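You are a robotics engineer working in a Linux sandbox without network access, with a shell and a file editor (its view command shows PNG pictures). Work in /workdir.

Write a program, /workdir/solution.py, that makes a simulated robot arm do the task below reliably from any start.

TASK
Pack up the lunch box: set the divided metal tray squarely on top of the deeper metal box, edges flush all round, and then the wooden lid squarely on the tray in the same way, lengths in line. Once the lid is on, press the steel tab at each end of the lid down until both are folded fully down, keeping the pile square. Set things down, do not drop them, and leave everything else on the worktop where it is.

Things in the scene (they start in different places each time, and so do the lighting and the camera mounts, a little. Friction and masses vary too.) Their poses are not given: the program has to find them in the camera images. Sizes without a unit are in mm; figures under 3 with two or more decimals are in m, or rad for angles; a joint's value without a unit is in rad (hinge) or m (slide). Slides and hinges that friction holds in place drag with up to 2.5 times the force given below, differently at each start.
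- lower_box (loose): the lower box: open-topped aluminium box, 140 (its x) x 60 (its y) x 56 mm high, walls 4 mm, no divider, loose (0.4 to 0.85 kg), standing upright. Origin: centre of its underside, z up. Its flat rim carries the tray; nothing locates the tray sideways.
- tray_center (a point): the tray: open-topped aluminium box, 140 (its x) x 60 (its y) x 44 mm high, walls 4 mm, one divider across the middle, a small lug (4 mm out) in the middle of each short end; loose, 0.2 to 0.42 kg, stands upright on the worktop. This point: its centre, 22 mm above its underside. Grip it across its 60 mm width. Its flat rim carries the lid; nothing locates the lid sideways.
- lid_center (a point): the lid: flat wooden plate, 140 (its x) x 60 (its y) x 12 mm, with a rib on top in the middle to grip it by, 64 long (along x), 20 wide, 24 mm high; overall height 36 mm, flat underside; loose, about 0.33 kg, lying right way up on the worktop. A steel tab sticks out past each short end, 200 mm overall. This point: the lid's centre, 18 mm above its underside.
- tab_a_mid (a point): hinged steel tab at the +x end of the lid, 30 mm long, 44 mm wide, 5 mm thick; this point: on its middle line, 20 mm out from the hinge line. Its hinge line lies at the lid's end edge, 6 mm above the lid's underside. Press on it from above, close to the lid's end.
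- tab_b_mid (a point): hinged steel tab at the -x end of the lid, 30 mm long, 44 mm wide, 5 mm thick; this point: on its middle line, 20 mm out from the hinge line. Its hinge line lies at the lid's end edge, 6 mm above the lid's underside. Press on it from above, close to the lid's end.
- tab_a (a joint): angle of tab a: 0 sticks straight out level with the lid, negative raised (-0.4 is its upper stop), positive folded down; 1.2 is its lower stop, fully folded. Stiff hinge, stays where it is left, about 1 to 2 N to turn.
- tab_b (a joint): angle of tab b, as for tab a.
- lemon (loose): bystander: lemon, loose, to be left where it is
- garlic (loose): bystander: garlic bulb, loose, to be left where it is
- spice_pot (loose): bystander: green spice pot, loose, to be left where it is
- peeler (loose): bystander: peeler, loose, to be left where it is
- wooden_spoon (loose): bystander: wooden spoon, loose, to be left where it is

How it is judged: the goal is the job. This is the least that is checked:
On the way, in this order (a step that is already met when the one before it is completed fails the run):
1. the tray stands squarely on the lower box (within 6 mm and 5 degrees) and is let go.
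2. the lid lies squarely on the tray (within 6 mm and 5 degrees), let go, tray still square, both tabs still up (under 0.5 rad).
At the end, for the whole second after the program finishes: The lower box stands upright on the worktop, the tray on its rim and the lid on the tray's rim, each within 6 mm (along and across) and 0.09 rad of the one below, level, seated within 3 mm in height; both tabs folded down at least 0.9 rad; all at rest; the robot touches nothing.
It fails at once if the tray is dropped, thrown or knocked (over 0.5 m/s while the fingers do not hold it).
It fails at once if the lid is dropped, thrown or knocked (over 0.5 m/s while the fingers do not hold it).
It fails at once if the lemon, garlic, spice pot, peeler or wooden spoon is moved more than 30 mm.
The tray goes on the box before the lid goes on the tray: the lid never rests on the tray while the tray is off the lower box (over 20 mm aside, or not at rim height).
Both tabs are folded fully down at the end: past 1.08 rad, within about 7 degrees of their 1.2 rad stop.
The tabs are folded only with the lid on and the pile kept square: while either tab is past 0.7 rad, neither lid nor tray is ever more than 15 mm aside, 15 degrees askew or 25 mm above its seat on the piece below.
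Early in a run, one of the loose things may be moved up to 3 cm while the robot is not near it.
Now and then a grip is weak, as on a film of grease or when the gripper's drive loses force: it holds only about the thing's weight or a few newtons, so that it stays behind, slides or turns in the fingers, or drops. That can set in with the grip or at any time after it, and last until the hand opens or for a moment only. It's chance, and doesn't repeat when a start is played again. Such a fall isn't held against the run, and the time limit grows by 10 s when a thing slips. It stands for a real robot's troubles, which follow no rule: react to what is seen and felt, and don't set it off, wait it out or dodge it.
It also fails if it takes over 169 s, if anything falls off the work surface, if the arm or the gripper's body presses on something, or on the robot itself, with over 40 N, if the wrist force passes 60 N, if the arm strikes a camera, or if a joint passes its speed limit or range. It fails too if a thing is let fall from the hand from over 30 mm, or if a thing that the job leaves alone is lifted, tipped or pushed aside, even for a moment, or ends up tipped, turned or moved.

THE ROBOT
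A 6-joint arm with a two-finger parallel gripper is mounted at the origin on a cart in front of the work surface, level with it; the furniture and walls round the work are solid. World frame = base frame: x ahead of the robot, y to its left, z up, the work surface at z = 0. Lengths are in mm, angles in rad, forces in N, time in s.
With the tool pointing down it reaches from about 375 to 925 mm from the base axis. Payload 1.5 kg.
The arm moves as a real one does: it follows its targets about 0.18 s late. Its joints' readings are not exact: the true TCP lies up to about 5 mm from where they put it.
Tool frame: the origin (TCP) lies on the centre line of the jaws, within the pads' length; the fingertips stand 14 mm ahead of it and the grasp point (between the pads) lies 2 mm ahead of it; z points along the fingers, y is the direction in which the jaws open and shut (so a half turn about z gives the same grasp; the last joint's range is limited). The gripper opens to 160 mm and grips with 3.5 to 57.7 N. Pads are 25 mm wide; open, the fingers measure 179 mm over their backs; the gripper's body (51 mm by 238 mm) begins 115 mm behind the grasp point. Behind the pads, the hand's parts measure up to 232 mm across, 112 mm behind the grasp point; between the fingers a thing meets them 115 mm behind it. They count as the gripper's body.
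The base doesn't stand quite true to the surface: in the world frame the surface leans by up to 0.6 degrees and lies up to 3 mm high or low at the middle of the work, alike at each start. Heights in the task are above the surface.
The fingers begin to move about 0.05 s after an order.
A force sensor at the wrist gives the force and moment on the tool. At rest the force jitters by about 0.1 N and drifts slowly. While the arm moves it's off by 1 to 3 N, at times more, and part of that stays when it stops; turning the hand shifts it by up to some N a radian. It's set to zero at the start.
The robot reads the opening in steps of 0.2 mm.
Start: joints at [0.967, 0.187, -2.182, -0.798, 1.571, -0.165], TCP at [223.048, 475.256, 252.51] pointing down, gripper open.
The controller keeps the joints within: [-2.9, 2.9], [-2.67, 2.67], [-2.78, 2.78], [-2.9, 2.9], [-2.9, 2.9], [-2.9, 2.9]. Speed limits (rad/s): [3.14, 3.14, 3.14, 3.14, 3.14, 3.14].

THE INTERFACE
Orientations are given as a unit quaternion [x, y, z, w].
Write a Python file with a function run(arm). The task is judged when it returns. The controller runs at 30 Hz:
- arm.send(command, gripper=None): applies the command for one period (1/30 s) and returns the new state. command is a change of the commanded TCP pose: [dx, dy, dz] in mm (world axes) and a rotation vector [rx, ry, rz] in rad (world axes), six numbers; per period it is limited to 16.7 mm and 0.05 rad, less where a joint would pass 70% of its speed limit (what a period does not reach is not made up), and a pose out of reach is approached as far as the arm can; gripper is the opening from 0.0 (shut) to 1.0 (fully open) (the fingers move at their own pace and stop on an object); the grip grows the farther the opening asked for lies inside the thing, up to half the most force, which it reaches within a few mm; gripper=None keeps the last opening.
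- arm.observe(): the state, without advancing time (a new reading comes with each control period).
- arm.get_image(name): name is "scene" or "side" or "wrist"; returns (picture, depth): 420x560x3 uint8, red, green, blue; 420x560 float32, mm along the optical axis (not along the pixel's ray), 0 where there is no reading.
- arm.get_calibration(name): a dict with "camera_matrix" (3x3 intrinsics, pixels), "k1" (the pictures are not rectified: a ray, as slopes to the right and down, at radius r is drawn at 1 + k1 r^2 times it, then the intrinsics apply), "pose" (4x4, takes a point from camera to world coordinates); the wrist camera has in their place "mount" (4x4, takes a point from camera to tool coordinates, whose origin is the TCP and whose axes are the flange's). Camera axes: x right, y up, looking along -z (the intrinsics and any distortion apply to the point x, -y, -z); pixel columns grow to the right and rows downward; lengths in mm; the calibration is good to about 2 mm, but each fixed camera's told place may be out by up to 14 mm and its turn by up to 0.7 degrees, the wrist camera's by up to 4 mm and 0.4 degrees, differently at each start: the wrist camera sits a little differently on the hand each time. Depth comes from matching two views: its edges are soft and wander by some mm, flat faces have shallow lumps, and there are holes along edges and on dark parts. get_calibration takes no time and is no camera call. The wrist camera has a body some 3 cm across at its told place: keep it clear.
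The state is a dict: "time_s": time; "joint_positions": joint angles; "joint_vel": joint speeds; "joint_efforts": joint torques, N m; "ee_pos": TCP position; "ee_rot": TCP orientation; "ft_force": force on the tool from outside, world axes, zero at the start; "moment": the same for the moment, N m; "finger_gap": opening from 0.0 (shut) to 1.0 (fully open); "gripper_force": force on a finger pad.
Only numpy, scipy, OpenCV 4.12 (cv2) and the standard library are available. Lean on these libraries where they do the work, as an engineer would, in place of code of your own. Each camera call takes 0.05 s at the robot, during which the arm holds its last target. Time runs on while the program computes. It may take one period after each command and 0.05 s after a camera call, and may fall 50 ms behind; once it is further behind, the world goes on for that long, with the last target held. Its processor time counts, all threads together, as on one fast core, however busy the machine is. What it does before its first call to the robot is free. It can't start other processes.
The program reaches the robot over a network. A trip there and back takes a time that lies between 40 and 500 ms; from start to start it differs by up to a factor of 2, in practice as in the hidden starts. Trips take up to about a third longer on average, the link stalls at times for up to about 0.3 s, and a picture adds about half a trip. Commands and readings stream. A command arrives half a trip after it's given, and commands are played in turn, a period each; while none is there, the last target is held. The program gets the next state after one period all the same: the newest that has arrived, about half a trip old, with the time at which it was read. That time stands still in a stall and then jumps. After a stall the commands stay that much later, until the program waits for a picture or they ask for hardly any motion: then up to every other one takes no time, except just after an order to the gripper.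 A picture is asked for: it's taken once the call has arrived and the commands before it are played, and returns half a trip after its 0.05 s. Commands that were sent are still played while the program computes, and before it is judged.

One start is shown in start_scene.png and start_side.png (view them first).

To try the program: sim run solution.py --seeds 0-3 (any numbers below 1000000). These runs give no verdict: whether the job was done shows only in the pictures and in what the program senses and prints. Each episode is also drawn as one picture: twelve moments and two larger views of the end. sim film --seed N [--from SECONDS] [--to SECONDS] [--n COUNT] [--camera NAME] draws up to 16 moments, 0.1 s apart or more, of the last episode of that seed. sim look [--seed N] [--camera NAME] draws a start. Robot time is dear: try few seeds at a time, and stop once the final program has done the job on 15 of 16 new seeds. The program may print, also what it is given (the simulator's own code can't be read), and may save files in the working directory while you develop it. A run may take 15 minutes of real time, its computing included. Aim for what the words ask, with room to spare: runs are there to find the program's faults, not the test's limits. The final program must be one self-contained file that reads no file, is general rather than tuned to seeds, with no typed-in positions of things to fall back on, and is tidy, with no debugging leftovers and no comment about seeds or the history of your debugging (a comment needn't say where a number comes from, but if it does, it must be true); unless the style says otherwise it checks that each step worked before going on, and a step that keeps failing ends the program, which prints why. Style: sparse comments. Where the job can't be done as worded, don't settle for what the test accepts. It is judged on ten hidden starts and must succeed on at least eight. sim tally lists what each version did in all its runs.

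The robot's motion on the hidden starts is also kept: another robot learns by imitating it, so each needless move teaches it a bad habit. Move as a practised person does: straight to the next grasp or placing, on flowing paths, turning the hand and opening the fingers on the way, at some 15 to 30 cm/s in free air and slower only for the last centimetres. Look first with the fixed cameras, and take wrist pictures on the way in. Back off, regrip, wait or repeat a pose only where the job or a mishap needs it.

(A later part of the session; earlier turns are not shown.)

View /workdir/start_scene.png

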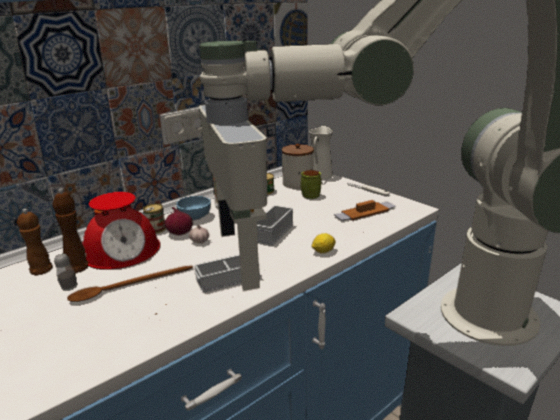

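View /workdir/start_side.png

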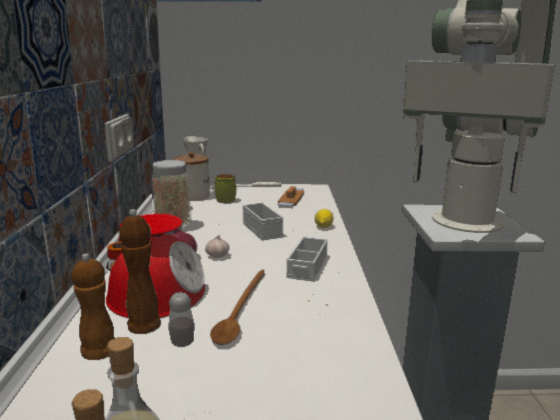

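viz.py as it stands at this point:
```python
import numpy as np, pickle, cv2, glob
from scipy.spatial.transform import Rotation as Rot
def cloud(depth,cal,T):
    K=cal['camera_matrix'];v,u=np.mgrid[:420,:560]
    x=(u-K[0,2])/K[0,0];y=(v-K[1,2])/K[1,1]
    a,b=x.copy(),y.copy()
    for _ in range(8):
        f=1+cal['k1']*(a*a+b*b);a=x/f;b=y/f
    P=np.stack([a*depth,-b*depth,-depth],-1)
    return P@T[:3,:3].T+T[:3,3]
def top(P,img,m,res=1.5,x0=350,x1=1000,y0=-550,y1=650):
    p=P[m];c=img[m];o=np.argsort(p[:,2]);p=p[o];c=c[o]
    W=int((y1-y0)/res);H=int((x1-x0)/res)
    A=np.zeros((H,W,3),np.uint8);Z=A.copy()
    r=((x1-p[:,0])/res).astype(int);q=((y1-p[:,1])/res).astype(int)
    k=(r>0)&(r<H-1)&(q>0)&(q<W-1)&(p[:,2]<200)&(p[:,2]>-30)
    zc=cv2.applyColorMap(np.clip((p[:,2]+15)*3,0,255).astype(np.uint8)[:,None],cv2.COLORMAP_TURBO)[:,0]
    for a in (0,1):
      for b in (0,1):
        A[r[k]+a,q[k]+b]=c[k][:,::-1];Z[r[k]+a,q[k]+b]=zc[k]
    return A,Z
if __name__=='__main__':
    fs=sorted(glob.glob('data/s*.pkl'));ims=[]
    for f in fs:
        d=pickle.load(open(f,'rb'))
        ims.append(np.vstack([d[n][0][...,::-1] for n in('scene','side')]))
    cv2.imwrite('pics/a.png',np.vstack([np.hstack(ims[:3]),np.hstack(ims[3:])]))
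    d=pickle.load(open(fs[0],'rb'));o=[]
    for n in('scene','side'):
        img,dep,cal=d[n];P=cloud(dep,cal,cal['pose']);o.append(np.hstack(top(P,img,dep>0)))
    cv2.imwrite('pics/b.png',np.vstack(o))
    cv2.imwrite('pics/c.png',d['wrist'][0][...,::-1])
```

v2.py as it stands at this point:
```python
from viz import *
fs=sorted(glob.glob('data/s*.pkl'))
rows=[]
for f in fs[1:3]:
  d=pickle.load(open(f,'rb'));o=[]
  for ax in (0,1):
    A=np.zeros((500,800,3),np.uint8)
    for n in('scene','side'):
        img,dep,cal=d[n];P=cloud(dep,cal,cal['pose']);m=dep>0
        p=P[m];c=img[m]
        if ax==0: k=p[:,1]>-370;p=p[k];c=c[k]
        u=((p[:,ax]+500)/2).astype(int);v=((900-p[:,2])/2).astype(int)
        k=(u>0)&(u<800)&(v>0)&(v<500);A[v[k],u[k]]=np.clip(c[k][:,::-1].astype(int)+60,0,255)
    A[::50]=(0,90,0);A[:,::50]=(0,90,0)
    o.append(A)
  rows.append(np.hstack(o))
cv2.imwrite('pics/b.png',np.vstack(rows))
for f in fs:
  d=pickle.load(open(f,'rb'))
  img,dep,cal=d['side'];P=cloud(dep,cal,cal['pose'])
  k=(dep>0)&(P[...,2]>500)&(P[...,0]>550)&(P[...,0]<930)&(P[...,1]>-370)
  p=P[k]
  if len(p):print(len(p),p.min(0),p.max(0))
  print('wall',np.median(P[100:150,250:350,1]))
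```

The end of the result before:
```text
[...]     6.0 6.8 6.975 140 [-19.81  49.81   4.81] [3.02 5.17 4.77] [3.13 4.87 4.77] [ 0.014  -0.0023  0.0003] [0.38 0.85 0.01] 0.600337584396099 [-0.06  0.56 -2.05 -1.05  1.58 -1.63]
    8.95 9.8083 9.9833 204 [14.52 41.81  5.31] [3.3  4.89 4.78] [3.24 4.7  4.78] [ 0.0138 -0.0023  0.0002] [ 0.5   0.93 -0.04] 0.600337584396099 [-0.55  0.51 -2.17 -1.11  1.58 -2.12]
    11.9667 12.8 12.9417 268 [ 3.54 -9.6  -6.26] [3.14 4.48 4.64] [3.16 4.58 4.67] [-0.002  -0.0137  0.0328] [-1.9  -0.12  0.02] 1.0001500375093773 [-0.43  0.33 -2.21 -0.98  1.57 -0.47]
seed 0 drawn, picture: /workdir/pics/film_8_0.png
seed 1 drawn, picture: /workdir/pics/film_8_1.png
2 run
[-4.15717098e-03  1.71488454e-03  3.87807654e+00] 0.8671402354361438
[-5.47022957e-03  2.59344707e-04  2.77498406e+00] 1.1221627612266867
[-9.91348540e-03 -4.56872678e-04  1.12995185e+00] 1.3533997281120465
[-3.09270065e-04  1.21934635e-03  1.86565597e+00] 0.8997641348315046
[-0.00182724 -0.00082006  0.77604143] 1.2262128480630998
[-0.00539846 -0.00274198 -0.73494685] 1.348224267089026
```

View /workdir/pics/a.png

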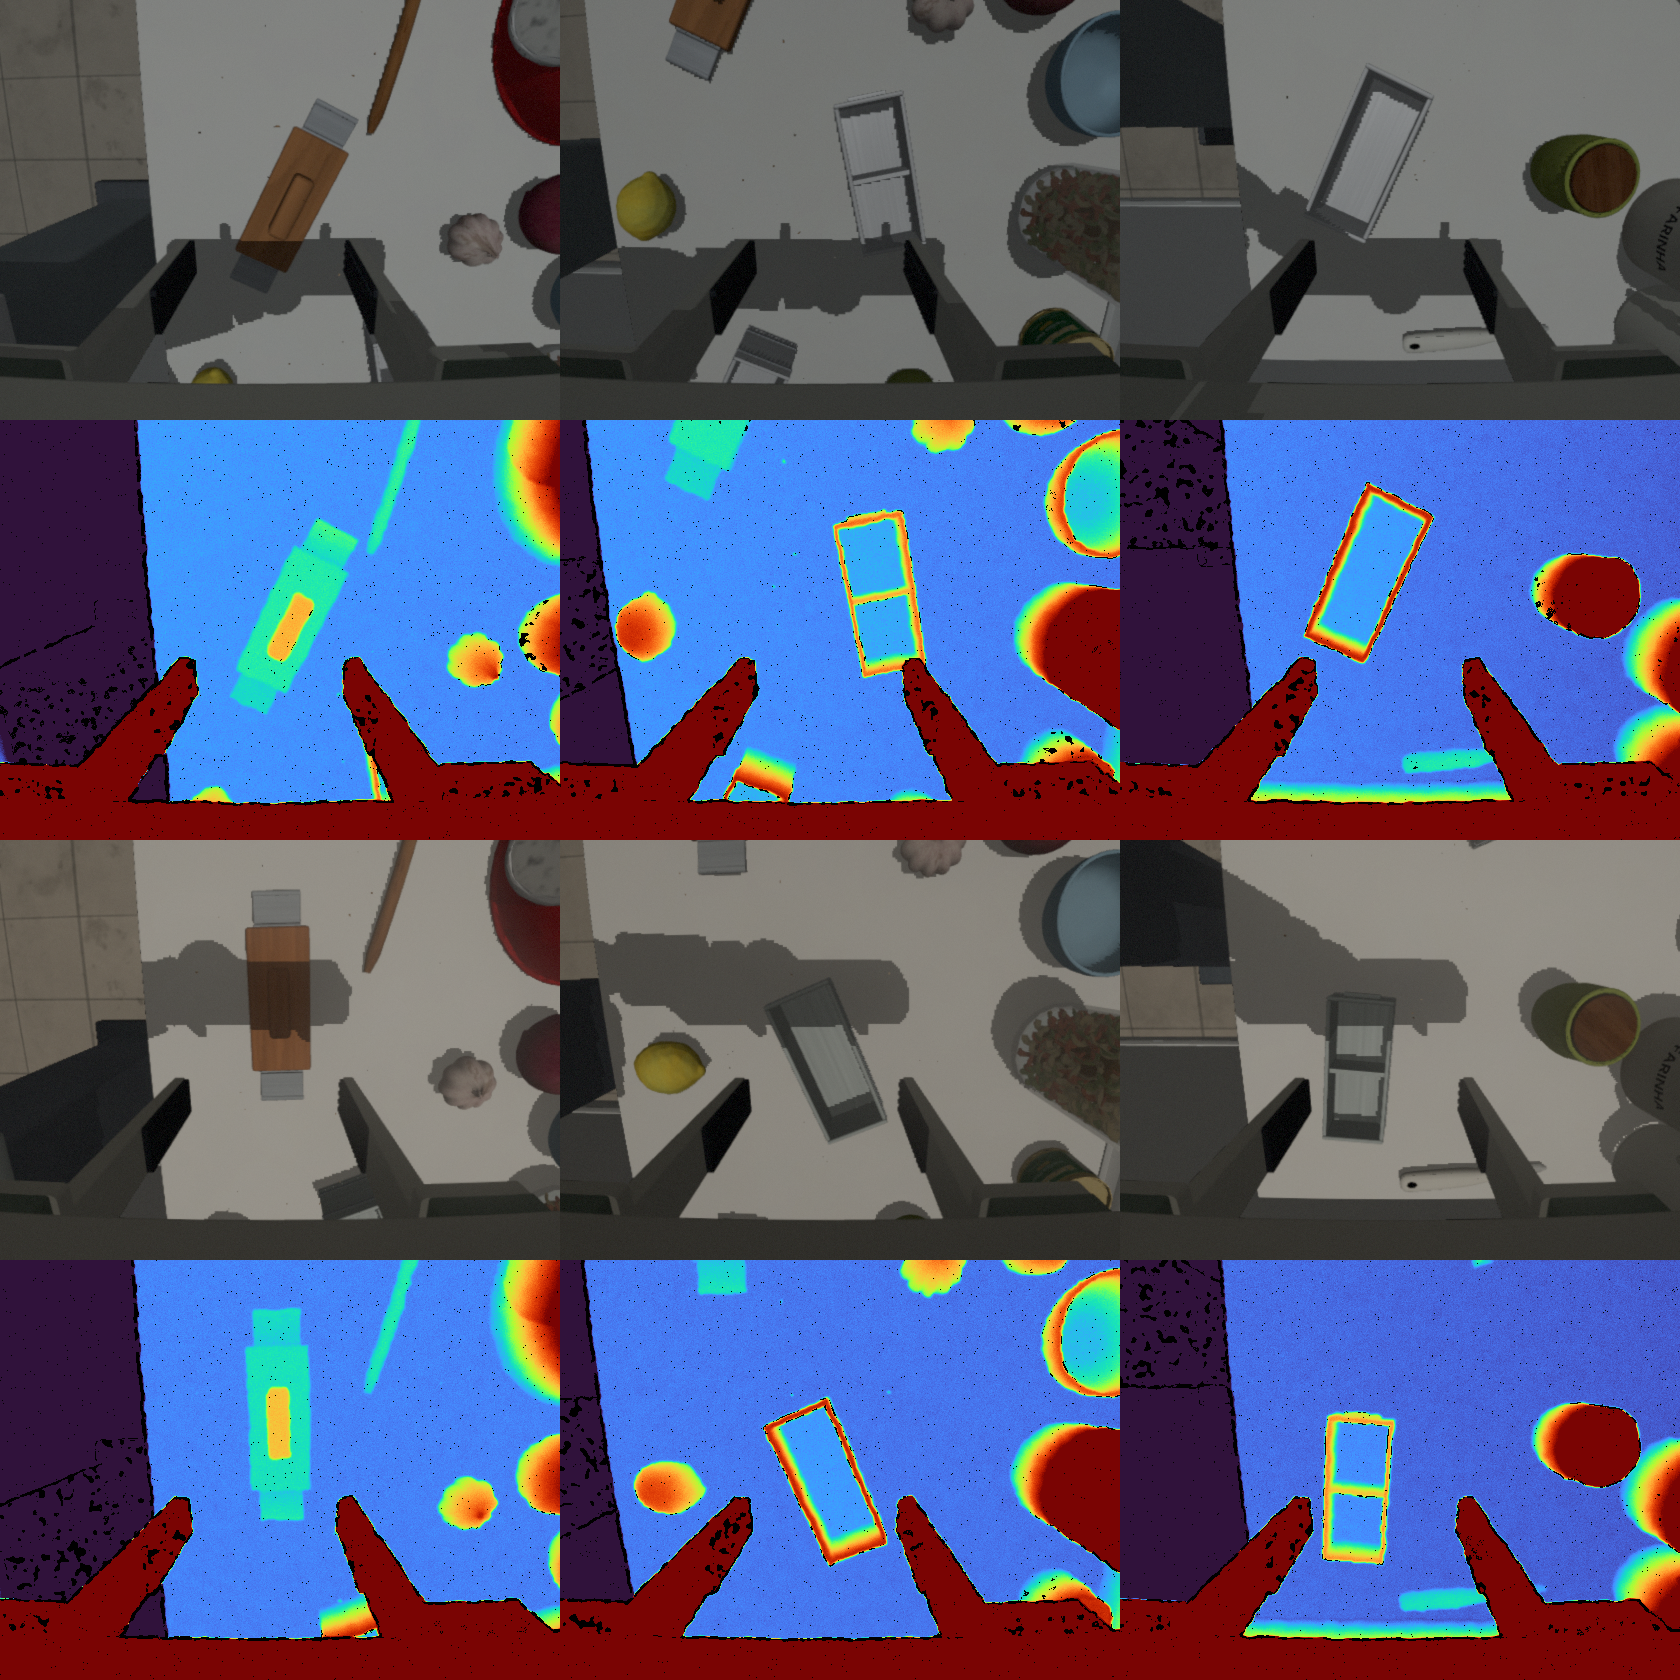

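```bash
cd /workdir; cat > v4.py <<'E'
from viz import *
rows=[]
for f in sorted(glob.glob('data/w*.pkl')):
    log,pics=pickle.load(open(f,'rb'));o=[]
    (img,dep),cal,_,_,s,_=pics[1]
    P=cloud(dep,cal,cal['mount']);m=(dep>0)&(P[...,2]<30);p=P[m];c=img[m]
    for a,b in((1,2),(0,2),(1,0)):
        A=np.zeros((560,560,3),np.uint8);A[::40]=(0,70,0);A[:,::40]=(0,70,0)
        k=p[:,2]>-90
        u=(p[k,a]*4+280).astype(int);v=(p[k,b]*4+(400 if b==2 else 280)).astype(int);kk=(u>0)&(u<560)&(v>0)&(v<560)
        A[v[kk],u[kk]]=255;o.append(A)
    rows.append(np.hstack(o))
    for q in pics[:4]:
        (img,dep)=q[0];P=cloud(dep,cal,cal['mount']);m=(dep>0)&(P[...,2]<5)&(P[...,2]>-60);p=P[m]
        print([ (np.percentile(p[sg*p[:,1]>0][:,0],[50,80,90]).round(1),np.percentile(sg*p[sg*p[:,1]>0][:,1],[10,30,50,90]).round(1)) for sg in(-1,1)])
(img,dep)=pics[3][0]
big=lambda a:cv2.resize(a[130:330,140:340],None,fx=2.8,fy=2.8,interpolation=cv2.INTER_NEAREST)
s=pics[3][4];T=np.eye(4);T[:3,:3]=Rot.from_quat(s['ee_rot']).as_matrix();T[:3,3]=s['ee_pos'];P=cloud(dep,cal,T@cal['mount'])
z=cv2.applyColorMap(np.clip((P[...,2]+5)*4.5,0,255).astype(np.uint8),cv2.COLORMAP_TURBO);z[dep==0]=0
rows.append(np.hstack([big(cv2.convertScaleAbs(img[...,::-1].copy(),alpha=1.7)),big(z),big(cv2.addWeighted(z,.3,img[...,::-1].copy(),1.2,0))]))
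cv2.imwrite('pics/a.png',np.vstack(rows))
np.set_printoptions(linewidth=200,suppress=True)
print(P[260,195:215,2].round(0));print(P[260,255:275,2].round(0))
for i in range(0,76,3):print(i,log[i][0].round(1),log[i][2]['time_s'],log[i][2]['ee_pos'].round(1),log[i][2]['ft_force'].round(1),round(log[i][2]['finger_gap']*160,1))
E
python3 v4.py
```

View /workdir/pics/a.png

View /workdir/pics/film_8_0.png

```text
[(array([ 4.1, 10.3, 10.7]), array([46.1, 46.5, 47.1, 53.9])), (array([ 5.9, 10.5, 10.9]), array([48.8, 49.4, 50.4, 56.6]))]
[(array([ 4.4, 10.3, 10.7]), array([46.1, 46.5, 47.2, 53.8])), (array([ 7.1, 10.5, 10.8]), array([48.8, 49.4, 50.5, 56.9]))]
[(array([ 4.3, 10.3, 10.8]), array([46.1, 46.6, 47.2, 54.1])), (array([ 3. , 10.4, 10.8]), array([ 49. ,  49.6,  51.3, 188.5]))]
[(array([ 4.2, 10.5, 10.8]), array([46.1, 46.5, 47.4, 54.1])), (array([ 6.6, 10.5, 10.8]), array([48.7, 49.4, 50.6, 57. ]))]
[(array([ 3.4, 10.4, 10.9]), array([50.4, 50.8, 51.3, 57.8])), (array([ 7.4, 10.9, 11.2]), array([45.2, 45.8, 46.8, 52.7]))]
[(array([ 3.9, 10.5, 10.9]), array([50.2, 50.7, 51.4, 57.5])), (array([ 7.4, 10.9, 11.2]), array([45.2, 45.8, 47. , 53.1]))]
[(array([ 3.5, 10.4, 11. ]), array([50.3, 50.8, 51.6, 58.1])), (array([ 3.9, 10.7, 11.1]), array([ 45.4,  46.2,  48.1, 187.6]))]
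[(array([ 4. , 10.4, 11. ]), array([50.4, 50.8, 51.3, 57.8])), (array([ 7.8, 10.9, 11.2]), array([45.1, 45.7, 47.1, 53.1]))]
[ -0.  -0.  -1.  -0.  -2.  -1.   2. 331.  33.  40.  42.  42.  39.  37.  31.  26.  21.  14.  10.   7.]
[ 2.  3.  2.  3.  4.  6. 17. 32. 40. 41. 36. 20.  6. -0. -1. -2. -1. -1. -2. -0.]
0 [219.8 470.6 247.7] 0.0 [219.8 470.6 247.7] [0. 0. 0.] 160.0
3 [220.4 470.2 247.5] 0.0 [219.8 470.6 247.7] [0. 0. 0.] 160.0
6 [222.6 468.6 246.6] 0.0 [219.8 470.6 247.7] [0. 0. 0.] 160.0
9 [227.2 465.2 244.8] 0.05 [219.8 470.6 247.7] [-0.1 -0.1 -0.1] 160.0
12 [234.9 459.5 241.7] 0.15 [219.8 470.6 247.7] [-0.   0.1  0. ] 160.0
15 [245.7 451.4 237.4] 0.2917 [219.8 470.6 247.8] [-0.1 -0.1 -0.1] 160.0
18 [259.7 441.1 231.9] 0.3917 [219.8 470.6 247.8] [-0.1 -0.1 -0.1] 150.3
21 [276.5 428.5 225.1] 0.5 [219.9 470.7 247.8] [-0.3  0.3 -0. ] 129.7
24 [295.9 414.2 217.4] 0.6 [222.1 471.6 249.3] [-0.3  0.4  0. ] 109.5
27 [317.1 398.4 208.9] 0.6833 [225.5 471.4 250.2] [-0.5  0.7 -0.8] 98.4
30 [339.6 381.7 200. ] 0.7833 [231.7 469.  249.7] [-0.3  0.7 -0.2] 96.3
33 [362.6 364.6 190.8] 0.8583 [237.3 464.5 247. ] [-0.7  0.1 -0.9] 96.1
36 [385.3 347.7 181.7] 0.9583 [245.6 458.1 243.3] [ 0.2  0.5 -0.7] 96.1
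39 [407.1 331.6 173.1] 1.1 [263.8 445.2 236.5] [-2.2  0.6  0. ] 96.1
42 [427.1 316.7 165.1] 1.125 [267.7 442.3 234.9] [-1.4  0.3 -0.3] 96.1
45 [444.9 303.5 158. ] 1.2083 [281.8 431.8 229.3] [ 0.6  0.5 -1.5] 96.1
48 [459.8 292.4 152. ] 1.35 [300.1 418.  221.6] [-1.6  1.2  1.2] 96.1
51 [471.7 283.6 147.3] 1.45 [318.3 405.5 215.3] [ 1.4  2.2 -0.5] 96.1
54 [480.4 277.1 143.8] 1.5333 [335.7 392.4 208.1] [-0.9  1.2  0.4] 96.1
57 [486.  273.  141.6] 1.6917 [371.2 366.  193.6] [-0.2  0.1 -0.2] 96.1
60 [489.  270.8 140.4] 1.7667 [387.2 352.9 186.2] [-1.5  1.2  0.2] 96.1
63 [489.9 270.1 140. ] 1.775 [389.  351.5 185.4] [-1.3  1.  -0.6] 96.1
66 [490. 270. 140.] 2.9 [492.9 275.  145. ] [ 0.3  0.8 -0.3] 96.1
69 [490. 270. 140.] 2.9917 [493.  274.9 144.9] [ 0.1  0.7 -0.2] 96.1
72 [490. 270. 140.] 3.8917 [493.2 274.6 144.8] [ 0.5  0.8 -0.1] 96.1
75 [490. 270. 140.] 3.9917 [493.2 274.6 144.8] [ 0.3  0.8 -0.1] 96.1
```

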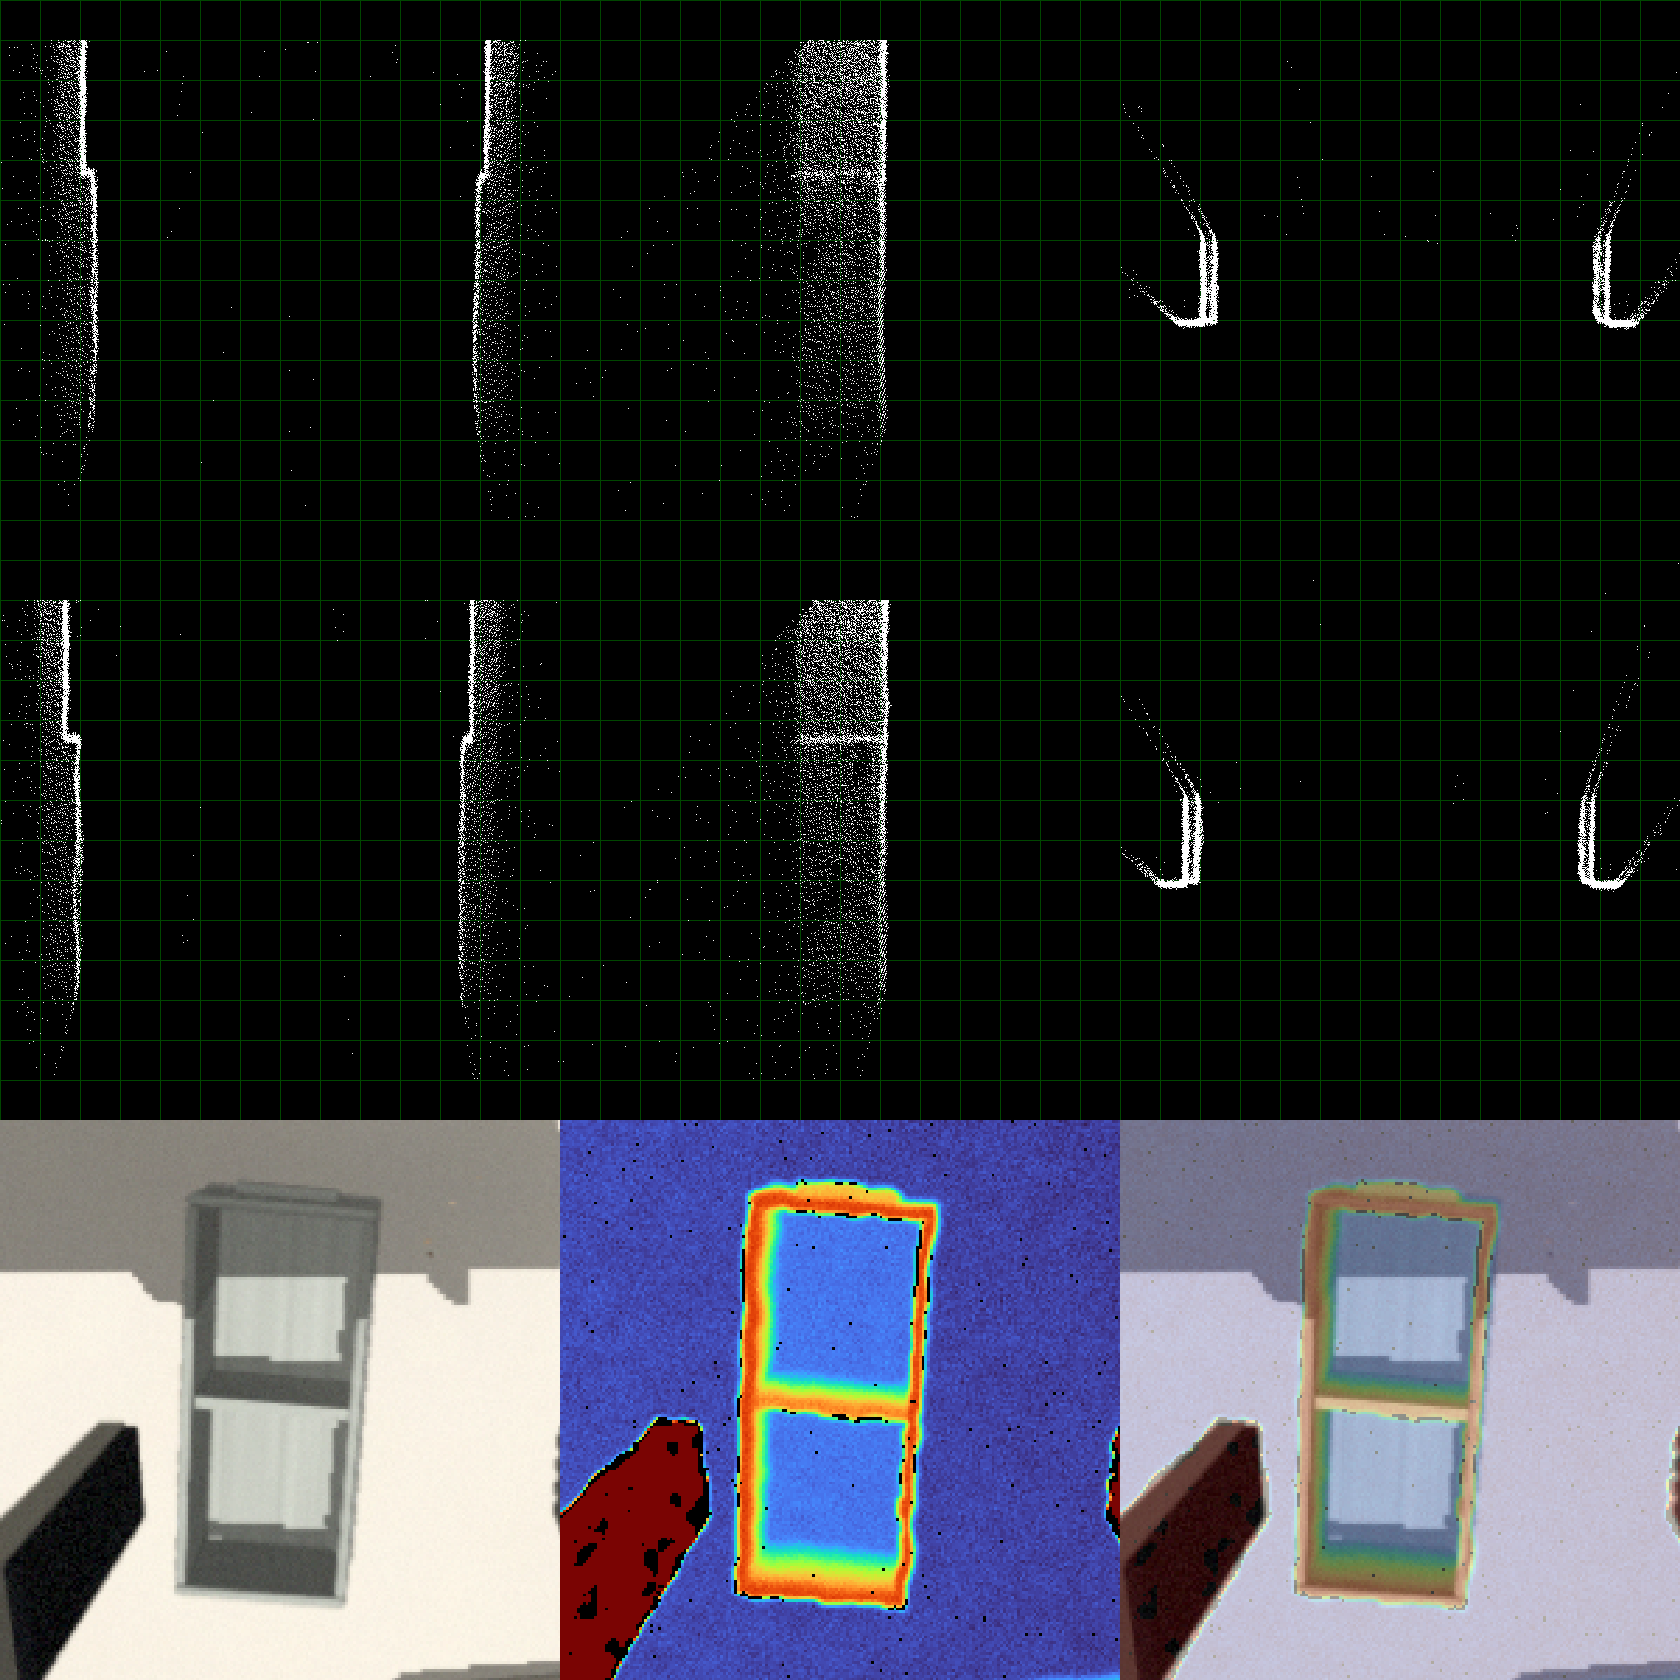

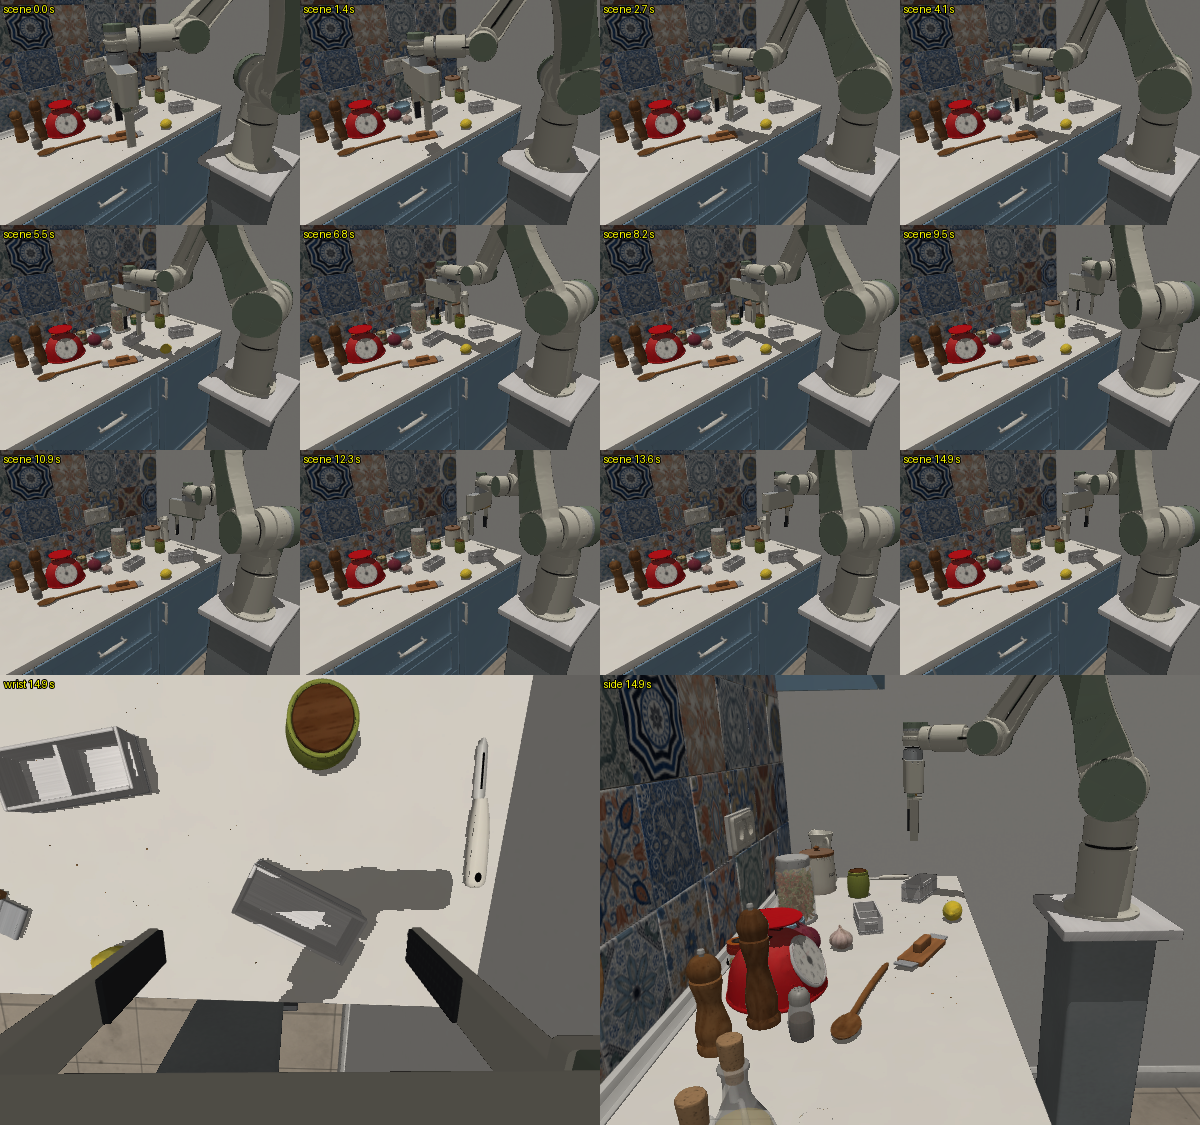

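```bash
cd /workdir; cat > part1.py <<'E'
"""Pack the lunch box: tray on the box, lid on the tray, both tabs folded down."""
from dataclasses import dataclass

import cv2
import numpy as np
from scipy.optimize import least_squares
from scipy.spatial.transform import Rotation

cv2.setNumThreads(1)

LENGTH, WIDTH, WALL = 140.0, 60.0, 4.0
TAB_LENGTH, TAB_THICKNESS, TAB_STOP, HINGE_DEPTH = 30.0, 5.0, 1.2, 6.0

PERIOD = 1 / 30
REACH = (375.0, 925.0)
MAX_GAP = 160.0
FINGERTIP = 14.0
FINGER_FRONT = 10.5
HAND_HALF_SIZE = (25.5, 119.0)


@dataclass(frozen=True)
class Piece:
    name: str
    height: float             # underside to rim, or to the top of the lid's plate
    wooden: bool = False
    grip_width: float = WIDTH
    grip_height: float = 0.0  # TCP above the top face when gripped


BOX = Piece("box", 56.0)
TRAY = Piece("tray", 44.0, grip_height=-19.0)
LID = Piece("lid", 12.0, wooden=True, grip_width=20.0, grip_height=FINGERTIP + 4)


class Failure(Exception):
    """A step did not work."""


# Geometry. Poses are 4x4; a piece's frame lies in the middle of its top face.

def pose(xyz=(0, 0, 0), rotvec=(0, 0, 0)):
    matrix = np.eye(4)
    matrix[:3, :3] = Rotation.from_rotvec(rotvec).as_matrix()
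    matrix[:3, 3] = xyz
    return matrix


def planar(x, y, z, yaw=0.0):
    return pose((x, y, z), (0, 0, yaw))


def local(frame, points):
    return (points - frame[:3, 3].astype(points.dtype)) @ frame[:3, :3].astype(points.dtype)


def yaw_of(frame):
    return np.arctan2(frame[1, 0], frame[0, 0])


def tilt_of(frame):
    return np.arccos(min(1.0, abs(frame[2, 2])))


def fold_half_turns(angle):
    return (angle + np.pi / 2) % np.pi - np.pi / 2


def outline_distance(xy, inset=0.0):
    """Signed distance from the 140 x 60 outline, negative inside."""
    return np.maximum(abs(xy[..., 0]) - LENGTH / 2, abs(xy[..., 1]) - WIDTH / 2) + inset


def fit_plane(points, bands):
    """Frame on the plane through the points, above the origin; outliers go band by band."""
    terms = np.c_[points[:, :2], np.ones(len(points))]
    plane = np.array([0, 0, np.median(points[:, 2])])
    for band in bands:
        near = abs(terms @ plane - points[:, 2]) < band
        plane = np.linalg.lstsq(terms[near], points[near, 2], rcond=None)[0]
    return pose((0, 0, plane[2]), (np.arctan(plane[1]), -np.arctan(plane[0]), 0))


# Vision

def pixel_rays(calibration, shape):
    rows, columns = np.indices(shape, np.float32)
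    slopes = cv2.undistortPoints(np.dstack([columns, rows]).reshape(-1, 1, 2),
                                 np.asarray(calibration["camera_matrix"], float),
                                 np.array([calibration["k1"], 0, 0, 0])).reshape(*shape, 2)
    return np.dstack([slopes[..., 0], -slopes[..., 1], -np.ones(shape, np.float32)])


def mount_error(points, gap):
    """Sideways error of the wrist camera's told place, from the fingers it sees (tool frame)."""
    x, y, z = points.T
    on_finger = (z > -45) & (z < -5) & (abs(x) < 20) & (abs(abs(y) - gap / 2) < 15)
    fronts, pads = [], []
    for side in (-1, 1):
        finger = points[on_finger & (side * y > 0)]
        if len(finger) < 100:
            raise Failure("the wrist camera does not see the fingers")
        fronts.append(np.percentile(finger[:, 0], 80))
        pads.append(np.median(finger[abs(finger[:, 0] - fronts[-1] + 10) < 6, 1]))
    return np.array([np.mean(fronts) - FINGER_FRONT, np.mean(pads), 0])


class View:
    """One picture as world points, with the worktop's plane."""

    def __init__(self, picture, depth, rays, camera):
        self.picture, self.depth = picture, depth
        self.origin = camera[:3, 3]
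        self.rays = rays @ camera[:3, :3].T.astype(np.float32)
        self.valid = depth > 0
        self.points = self.rays * depth[..., None] + self.origin.astype(np.float32)
        red, green, blue = cv2.split(cv2.blur(picture, (2, 2), anchor=(0, 0)).astype(np.float32) * 0 + picture)
        self.wood = (red > 1.25 * green) & (red < 2.8 * green) & (red > 1.7 * blue)
        self.grey = np.maximum(np.maximum(red, green), blue) < 1.35 * np.minimum(np.minimum(red, green), blue)
        sample = self.points[::4, ::4][self.valid[::4, ::4]]
        reach = np.hypot(sample[:, 0], sample[:, 1])
        sample = sample[(abs(sample[:, 2]) < 35) & (reach > REACH[0]) & (reach < REACH[1])]
        self.worktop = fit_plane(sample, (15, 8, 4, 3))

    def on_worktop(self, frame, height):
        """The frame set level with the worktop, at a height above it."""
        x, y, _ = local(self.worktop, frame[:3, 3])
        return self.worktop @ planar(x, y, height, yaw_of(frame))

    def height_of(self, frame):
        return local(self.worktop, frame[:3, 3])[2]


class Grid:
    """A square raster seen from above, for finding the pieces' outline."""

    def __init__(self, half_size, cell):
        self.cell = cell
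        self.count = 2 * int(half_size / cell) + 1

    def tally(self, points, weights=None):
        edge = self.count * self.cell / 2
        return np.histogram2d(points[:, 0], points[:, 1], self.count, [[-edge, edge]] * 2,
                              weights=weights)[0].astype(np.float32)

    def best_match(self, image, template, yaws):
        """Score and planar pose at which template(distance from the outline) fits best."""
        steps = np.arange(-int(100 / self.cell), int(100 / self.cell) + 1) * self.cell
        cells = np.dstack(np.meshgrid(steps, steps, [0.0], indexing="ij"))
        best = (-np.inf, None)
        for yaw in yaws:
            kernel = template(outline_distance(local(planar(0, 0, 0, yaw), cells)))
            scores = cv2.filter2D(image, -1, kernel.astype(np.float32), borderType=cv2.BORDER_CONSTANT)
            _, score, _, (column, row) = cv2.minMaxLoc(scores)
            if score > best[0]:
                x, y = (np.array([row, column]) - self.count // 2) * self.cell
                best = (score, planar(x, y, 0, yaw))
        return best


def survey(views):
    """Rough poses of the three pieces on the worktop, from the fixed cameras."""
    centre = planar(np.mean(REACH), 0, 0)
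    grid = Grid(600, 6.0)
    clouds = []
    for view in views:
        points = local(view.worktop, view.points[view.valid])
        worktop_colour = np.median(view.picture[view.valid][abs(points[:, 2]) < 3][::10], axis=0)
        darker = view.picture[view.valid].sum(1) < 0.88 * worktop_colour.sum()
        reach = np.hypot(points[:, 0], points[:, 1])
        keep = (points[:, 2] > 5) & (points[:, 2] < 160) & (reach > REACH[0] - 50) & (reach < REACH[1])
        area = (view.depth[view.valid] / 1000) ** 2
        clouds.append(np.c_[local(centre, points), area, view.wood[view.valid],
                            view.grey[view.valid] & darker][keep])
    cloud = np.vstack(clouds)
    z, area, wood, metal = cloud[:, 2], cloud[:, 3], cloud[:, 4] > 0, cloud[:, 5] > 0
    tall = cv2.dilate(grid.tally(cloud[z > 75], area[z > 75]), np.ones((5, 5)))

    def find(mask):
        image = np.sqrt(grid.tally(cloud[mask], area[mask])) - np.sqrt(tall)
        score, found = grid.best_match(image, lambda d: np.clip((8 - d) / 8, 0, 1),
                                       np.radians(np.arange(0, 180, 7.5)))
        print(round(score), end=' ')
        return found, outline_distance(local(found, cloud[:, :3]))

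    poses = {LID: find(wood & (z < 45))[0]}
    metal &= (z > 20) & (z < 70)
    boxes = []
    for _ in range(2):
        found, distance = find(metal)
        boxes.append((np.percentile(z[metal & (distance < 8)], 90), found))
        metal &= distance > 35
    boxes.sort(key=lambda box: box[0])
    print([round(b[0], 1) for b in boxes], end=' ')
    poses[TRAY], poses[BOX] = boxes[0][1], boxes[1][1]
    return {piece: centre @ found @ planar(0, 0, piece.height) for piece, found in poses.items()}


def locate(view, piece, guess, radius=60.0, yaw_range=np.pi / 2, below=15.0, above=18.0):
    """Pose of a piece's top face near the guess, in a wrist view; None if it is not there."""
    points = local(guess, view.points)
    near = view.valid & (np.maximum(abs(points[..., 0]), abs(points[..., 1])) < radius + 90)
    material = view.wood if piece.wooden else view.grey
    near &= material & (points[..., 2] > -below) & (points[..., 2] < above)
    cloud = points[near]

    def template(distance):
        if piece.wooden:
            body, clear = distance < 0, (distance > 5) & (distance < 15)
        else:
            body, clear = abs(distance + WALL / 2) < 3, (abs(distance + WALL / 2) > 8) & (distance < 15)
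        return body / body.sum() - clear / clear.sum()

    grid = Grid(radius + 90, 3.0)
    score, found = grid.best_match(np.minimum(grid.tally(cloud), 3) / 3, template,
                                   np.arange(-yaw_range, yaw_range, 0.07))
    if score < 0.3:
        return None

    frame = guess @ found
    for band in (6.0, 3.0, 2.5):
        cloud = local(frame, view.points[near])
        distance = outline_distance(cloud)
        if piece.wooden:
            face = cloud[(distance < -4) & ((abs(cloud[:, 0]) > 40) | (abs(cloud[:, 1]) > 18))]
        else:
            face = highest_per_cell(cloud[abs(distance + WALL / 2) < band])
        if len(face) < 25:
            return None
        frame = frame @ fit_plane(face, (12, 6, 3, 2))
        edge = lid_edge(view, frame) if piece.wooden else rim_points(view, frame, near)
        if len(edge) < 80:
            return None
        inset = 0.0 if piece.wooden else WALL / 2
        fit = least_squares(lambda p: outline_distance(local(planar(p[0], p[1], 0, p[2] / 50), edge), inset),
                            np.zeros(3), loss="cauchy", f_scale=band / 2, xtol=1e-3, ftol=1e-4)
        frame = frame @ planar(fit.x[0], fit.x[1], 0, fit.x[2] / 50)
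    locate.info = (score, len(edge), np.median(abs(fit.fun)))
    return frame


def highest_per_cell(points, cell=8.0):
    points = points[np.argsort(-points[:, 2])]
    return points[np.unique(np.floor(points[:, :2] / cell) @ [1, 1000], return_index=True)[1]]


def rim_points(view, frame, mask):
    points = local(frame, view.points[mask]).astype(float)
    return points[(abs(points[:, 2] + 1) < 3) & (abs(outline_distance(points, WALL / 2)) < 7)]


def lid_edge(view, frame):
    """Where the wood of the lid's top face ends, leaving out what the hand hides."""
    height = local(frame, view.points)[..., 2]
    face = (view.wood & (height > -6)).astype(np.uint8)
    hidden = cv2.morphologyEx((view.valid & (height > 10)).astype(np.uint8), cv2.MORPH_DILATE, np.ones((9, 9)))
    edge = (cv2.morphologyEx(face, cv2.MORPH_GRADIENT, np.ones((3, 3))) > 0) & (hidden == 0)
    origin, rays = local(frame, view.origin), view.rays[edge] @ frame[:3, :3]
    points = origin - rays * (origin[2] / rays[:, 2:])
    return points[abs(outline_distance(points)) < 7]
E
sed -i 's/cv2.split(cv2.blur(picture, (2, 2), anchor=(0, 0)).astype(np.float32) \* 0 + picture)/cv2.split(cv2.GaussianBlur(picture, (3, 3), 0).astype(np.float32))/' part1.py
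cat > t1.py <<'E'
from part1 import *
import pickle,glob,time
np.set_printoptions(precision=1,suppress=True,linewidth=200)
def draw(img,cal,T,frame,col=(0,0,255),s=1):
    c=np.array([[70,30,0],[70,-30,0],[-70,-30,0],[-70,30,0.]])@frame[:3,:3].T+frame[:3,3]
    c=np.vstack([np.linspace(c[i],c[(i+1)%4],8) for i in range(4)])
    q=local(T,c)*[1,-1,-1]
    uv=cv2.projectPoints(q,np.zeros(3),np.zeros(3),cal['camera_matrix'],np.array([cal['k1'],0,0,0]))[0][:,0]
    cv2.polylines(img,[(((uv+.5)*s-.5)*16).astype(np.int32)],True,col,1,cv2.LINE_AA,4);return uv.mean(0)
def desc(f): return f"{f[:3,3]} yaw {np.degrees(yaw_of(f))%180:.1f} tilt {np.degrees(tilt_of(f)):.1f}"
if __name__=='__main__':
  ims=[];S={}
  for f in sorted(glob.glob('data/s*.pkl')):
    d=pickle.load(open(f,'rb'));t=time.process_time()
    vs=[View(d[n][0],d[n][1],pixel_rays(d[n][2],d[n][1].shape),d[n][2]['pose']) for n in('scene','side')]
    r=survey(vs);print(time.process_time()-t);S[f.split('_')[1]]=r
    for p,q in r.items():print('  ',p.name,desc(q))
    im=d['side'][0][...,::-1].copy()
    for (p,q),c in zip(r.items(),((0,0,255),(0,255,0),(255,0,0))):draw(im,d['side'][2],d['side'][2]['pose'],vs[1].on_worktop(q,p.height),c)
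    ims.append(im)
  cv2.imwrite('pics/a.png',np.vstack([np.hstack(ims[:3]),np.hstack(ims[3:6])]))
  crops=[]
  for f in sorted(glob.glob('data/w*.pkl')):
    log,pics=pickle.load(open(f,'rb'));r=S[f.split('_')[1]];err=None
    for (img,dep),cal,_,_,s,_ in pics:
        T=pose(s['ee_pos'],Rotation.from_quat(s['ee_rot']).as_rotvec());rays=pixel_rays(cal,dep.shape)
        e=mount_error((rays*dep[...,None])[dep>0]@cal['mount'][:3,:3].T+cal['mount'][:3,3],s['finger_gap']*160)
        if err is None: err=e;print(e);continue
        C=T@pose(-err)@cal['mount'];t=time.process_time();v=View(img,dep,rays,C)
        p=min(r,key=lambda p:np.linalg.norm(r[p][:2,3]-T[:2,3]))
        q=locate(v,p,v.on_worktop(r[p],p.height),below=15 if p is not LID else 6)
        print(e,p.name,desc(q),round(v.height_of(q),1),locate.info,time.process_time()-t)
        im=cv2.resize(cv2.convertScaleAbs(img[...,::-1].copy(),alpha=1.5),None,fx=2,fy=2);u=(draw(im,cal,C,q,s=2)*2).astype(int)
        crops.append(cv2.getRectSubPix(im,(420,460),u.astype(float)))
  cv2.imwrite('pics/b.png',np.vstack([np.hstack(crops[:4]),np.hstack(crops[4:])]))
E
python3 t1.py
```

View /workdir/pics/a.png

View /workdir/pics/b.png

```text
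437 610 468 [np.float32(37.0), np.float32(47.7)] 0.6581225949999999
   lid [476. 300.  12.] yaw 90.0 tilt 0.0
   tray [ 518. -198.   44.] yaw 75.0 tilt 0.0
   box [590.  60.  56.] yaw 90.0 tilt 0.0
552 467 440 [np.float32(38.4), np.float32(49.3)] 0.6039141899999998
   lid [ 482. -156.   12.] yaw 67.5 tilt 0.0
   tray [638.  84.  44.] yaw 67.5 tilt 0.0
   box [494. 300.  56.] yaw 75.0 tilt 0.0
578 588 489 [np.float32(35.7), np.float32(48.8)] 0.6007920680000001
   lid [500. 330.  12.] yaw 90.0 tilt 0.0
   tray [ 506. -204.   44.] yaw 90.0 tilt 0.0
   box [596.  54.  56.] yaw 112.5 tilt 0.0
467 634 420 [np.float32(36.9), np.float32(47.1)] 0.6000182280000002
   lid [512. 300.  12.] yaw 67.5 tilt 0.0
   tray [632.  84.  44.] yaw 97.5 tilt 0.0
   box [ 500. -150.   56.] yaw 67.5 tilt 0.0
521 591 529 [np.float32(37.7), np.float32(47.4)] 0.5884489640000004
   lid [584.  54.  12.] yaw 75.0 tilt 0.0
   tray [524. 318.  44.] yaw 67.5 tilt 0.0
   box [ 482. -150.   56.] yaw 82.5 tilt 0.0
497 561 473 [np.float32(36.9), np.float32(47.8)] 0.6056525860000006
   lid [ 524. -174.   12.] yaw 90.0 tilt 0.0
   tray [620.  48.  44.] yaw 67.5 tilt 0.0
   box [524. 300.  56.] yaw 75.0 tilt 0.0
[-0.2  1.4  0. ]
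[-0.1  1.4  0. ] lid [507.8 281.5  15.8] yaw 63.9 tilt 0.2 11.9 (0.826071560382843, 1016, np.float64(1.4254744565828492)) 0.2868470780000001
[-0.1  1.4  0. ] tray [645.5  91.6  46.8] yaw 101.3 tilt 0.2 44.4 (0.815405547618866, 1166, np.float64(0.7475401177907663)) 0.25323124099999994
[-0.1  1.3  0. ] box [ 500.2 -159.9   57.5] yaw 64.8 tilt 0.8 56.5 (0.9160124063491821, 1398, np.float64(0.9006485563235884)) 0.24054462800000032
[-0.1  1.3  0. ] box [ 500.3 -154.3   57. ] yaw 64.0 tilt 0.4 55.7 (0.7877604365348816, 874, np.float64(0.8455917148167362)) 0.2545844239999999
[ 0.2 -2.6  0. ]
[ 0.2 -2.6  0. ] lid [501.9 321.9  13.9] yaw 91.5 tilt 0.1 12.0 (0.8299537301063538, 875, np.float64(1.506740921573904)) 0.2719593480000002
[ 0.2 -2.6  0. ] box [602.5  50.2  57.2] yaw 112.7 tilt 0.1 56.7 (0.8886559009552002, 1281, np.float64(0.7526496564867209)) 0.2399991779999997
[ 0.2 -2.7  0. ] tray [ 492.1 -231.    43.4] yaw 85.1 tilt 1.0 44.3 (0.8668180704116821, 1133, np.float64(0.812251673016533)) 0.2535685929999998
[ 0.1 -2.7  0. ] tray [ 490.4 -227.2   42.9] yaw 84.4 tilt 0.1 44.1 (0.7141689658164978, 750, np.float64(0.699924967742076)) 0.23950871899999981
```

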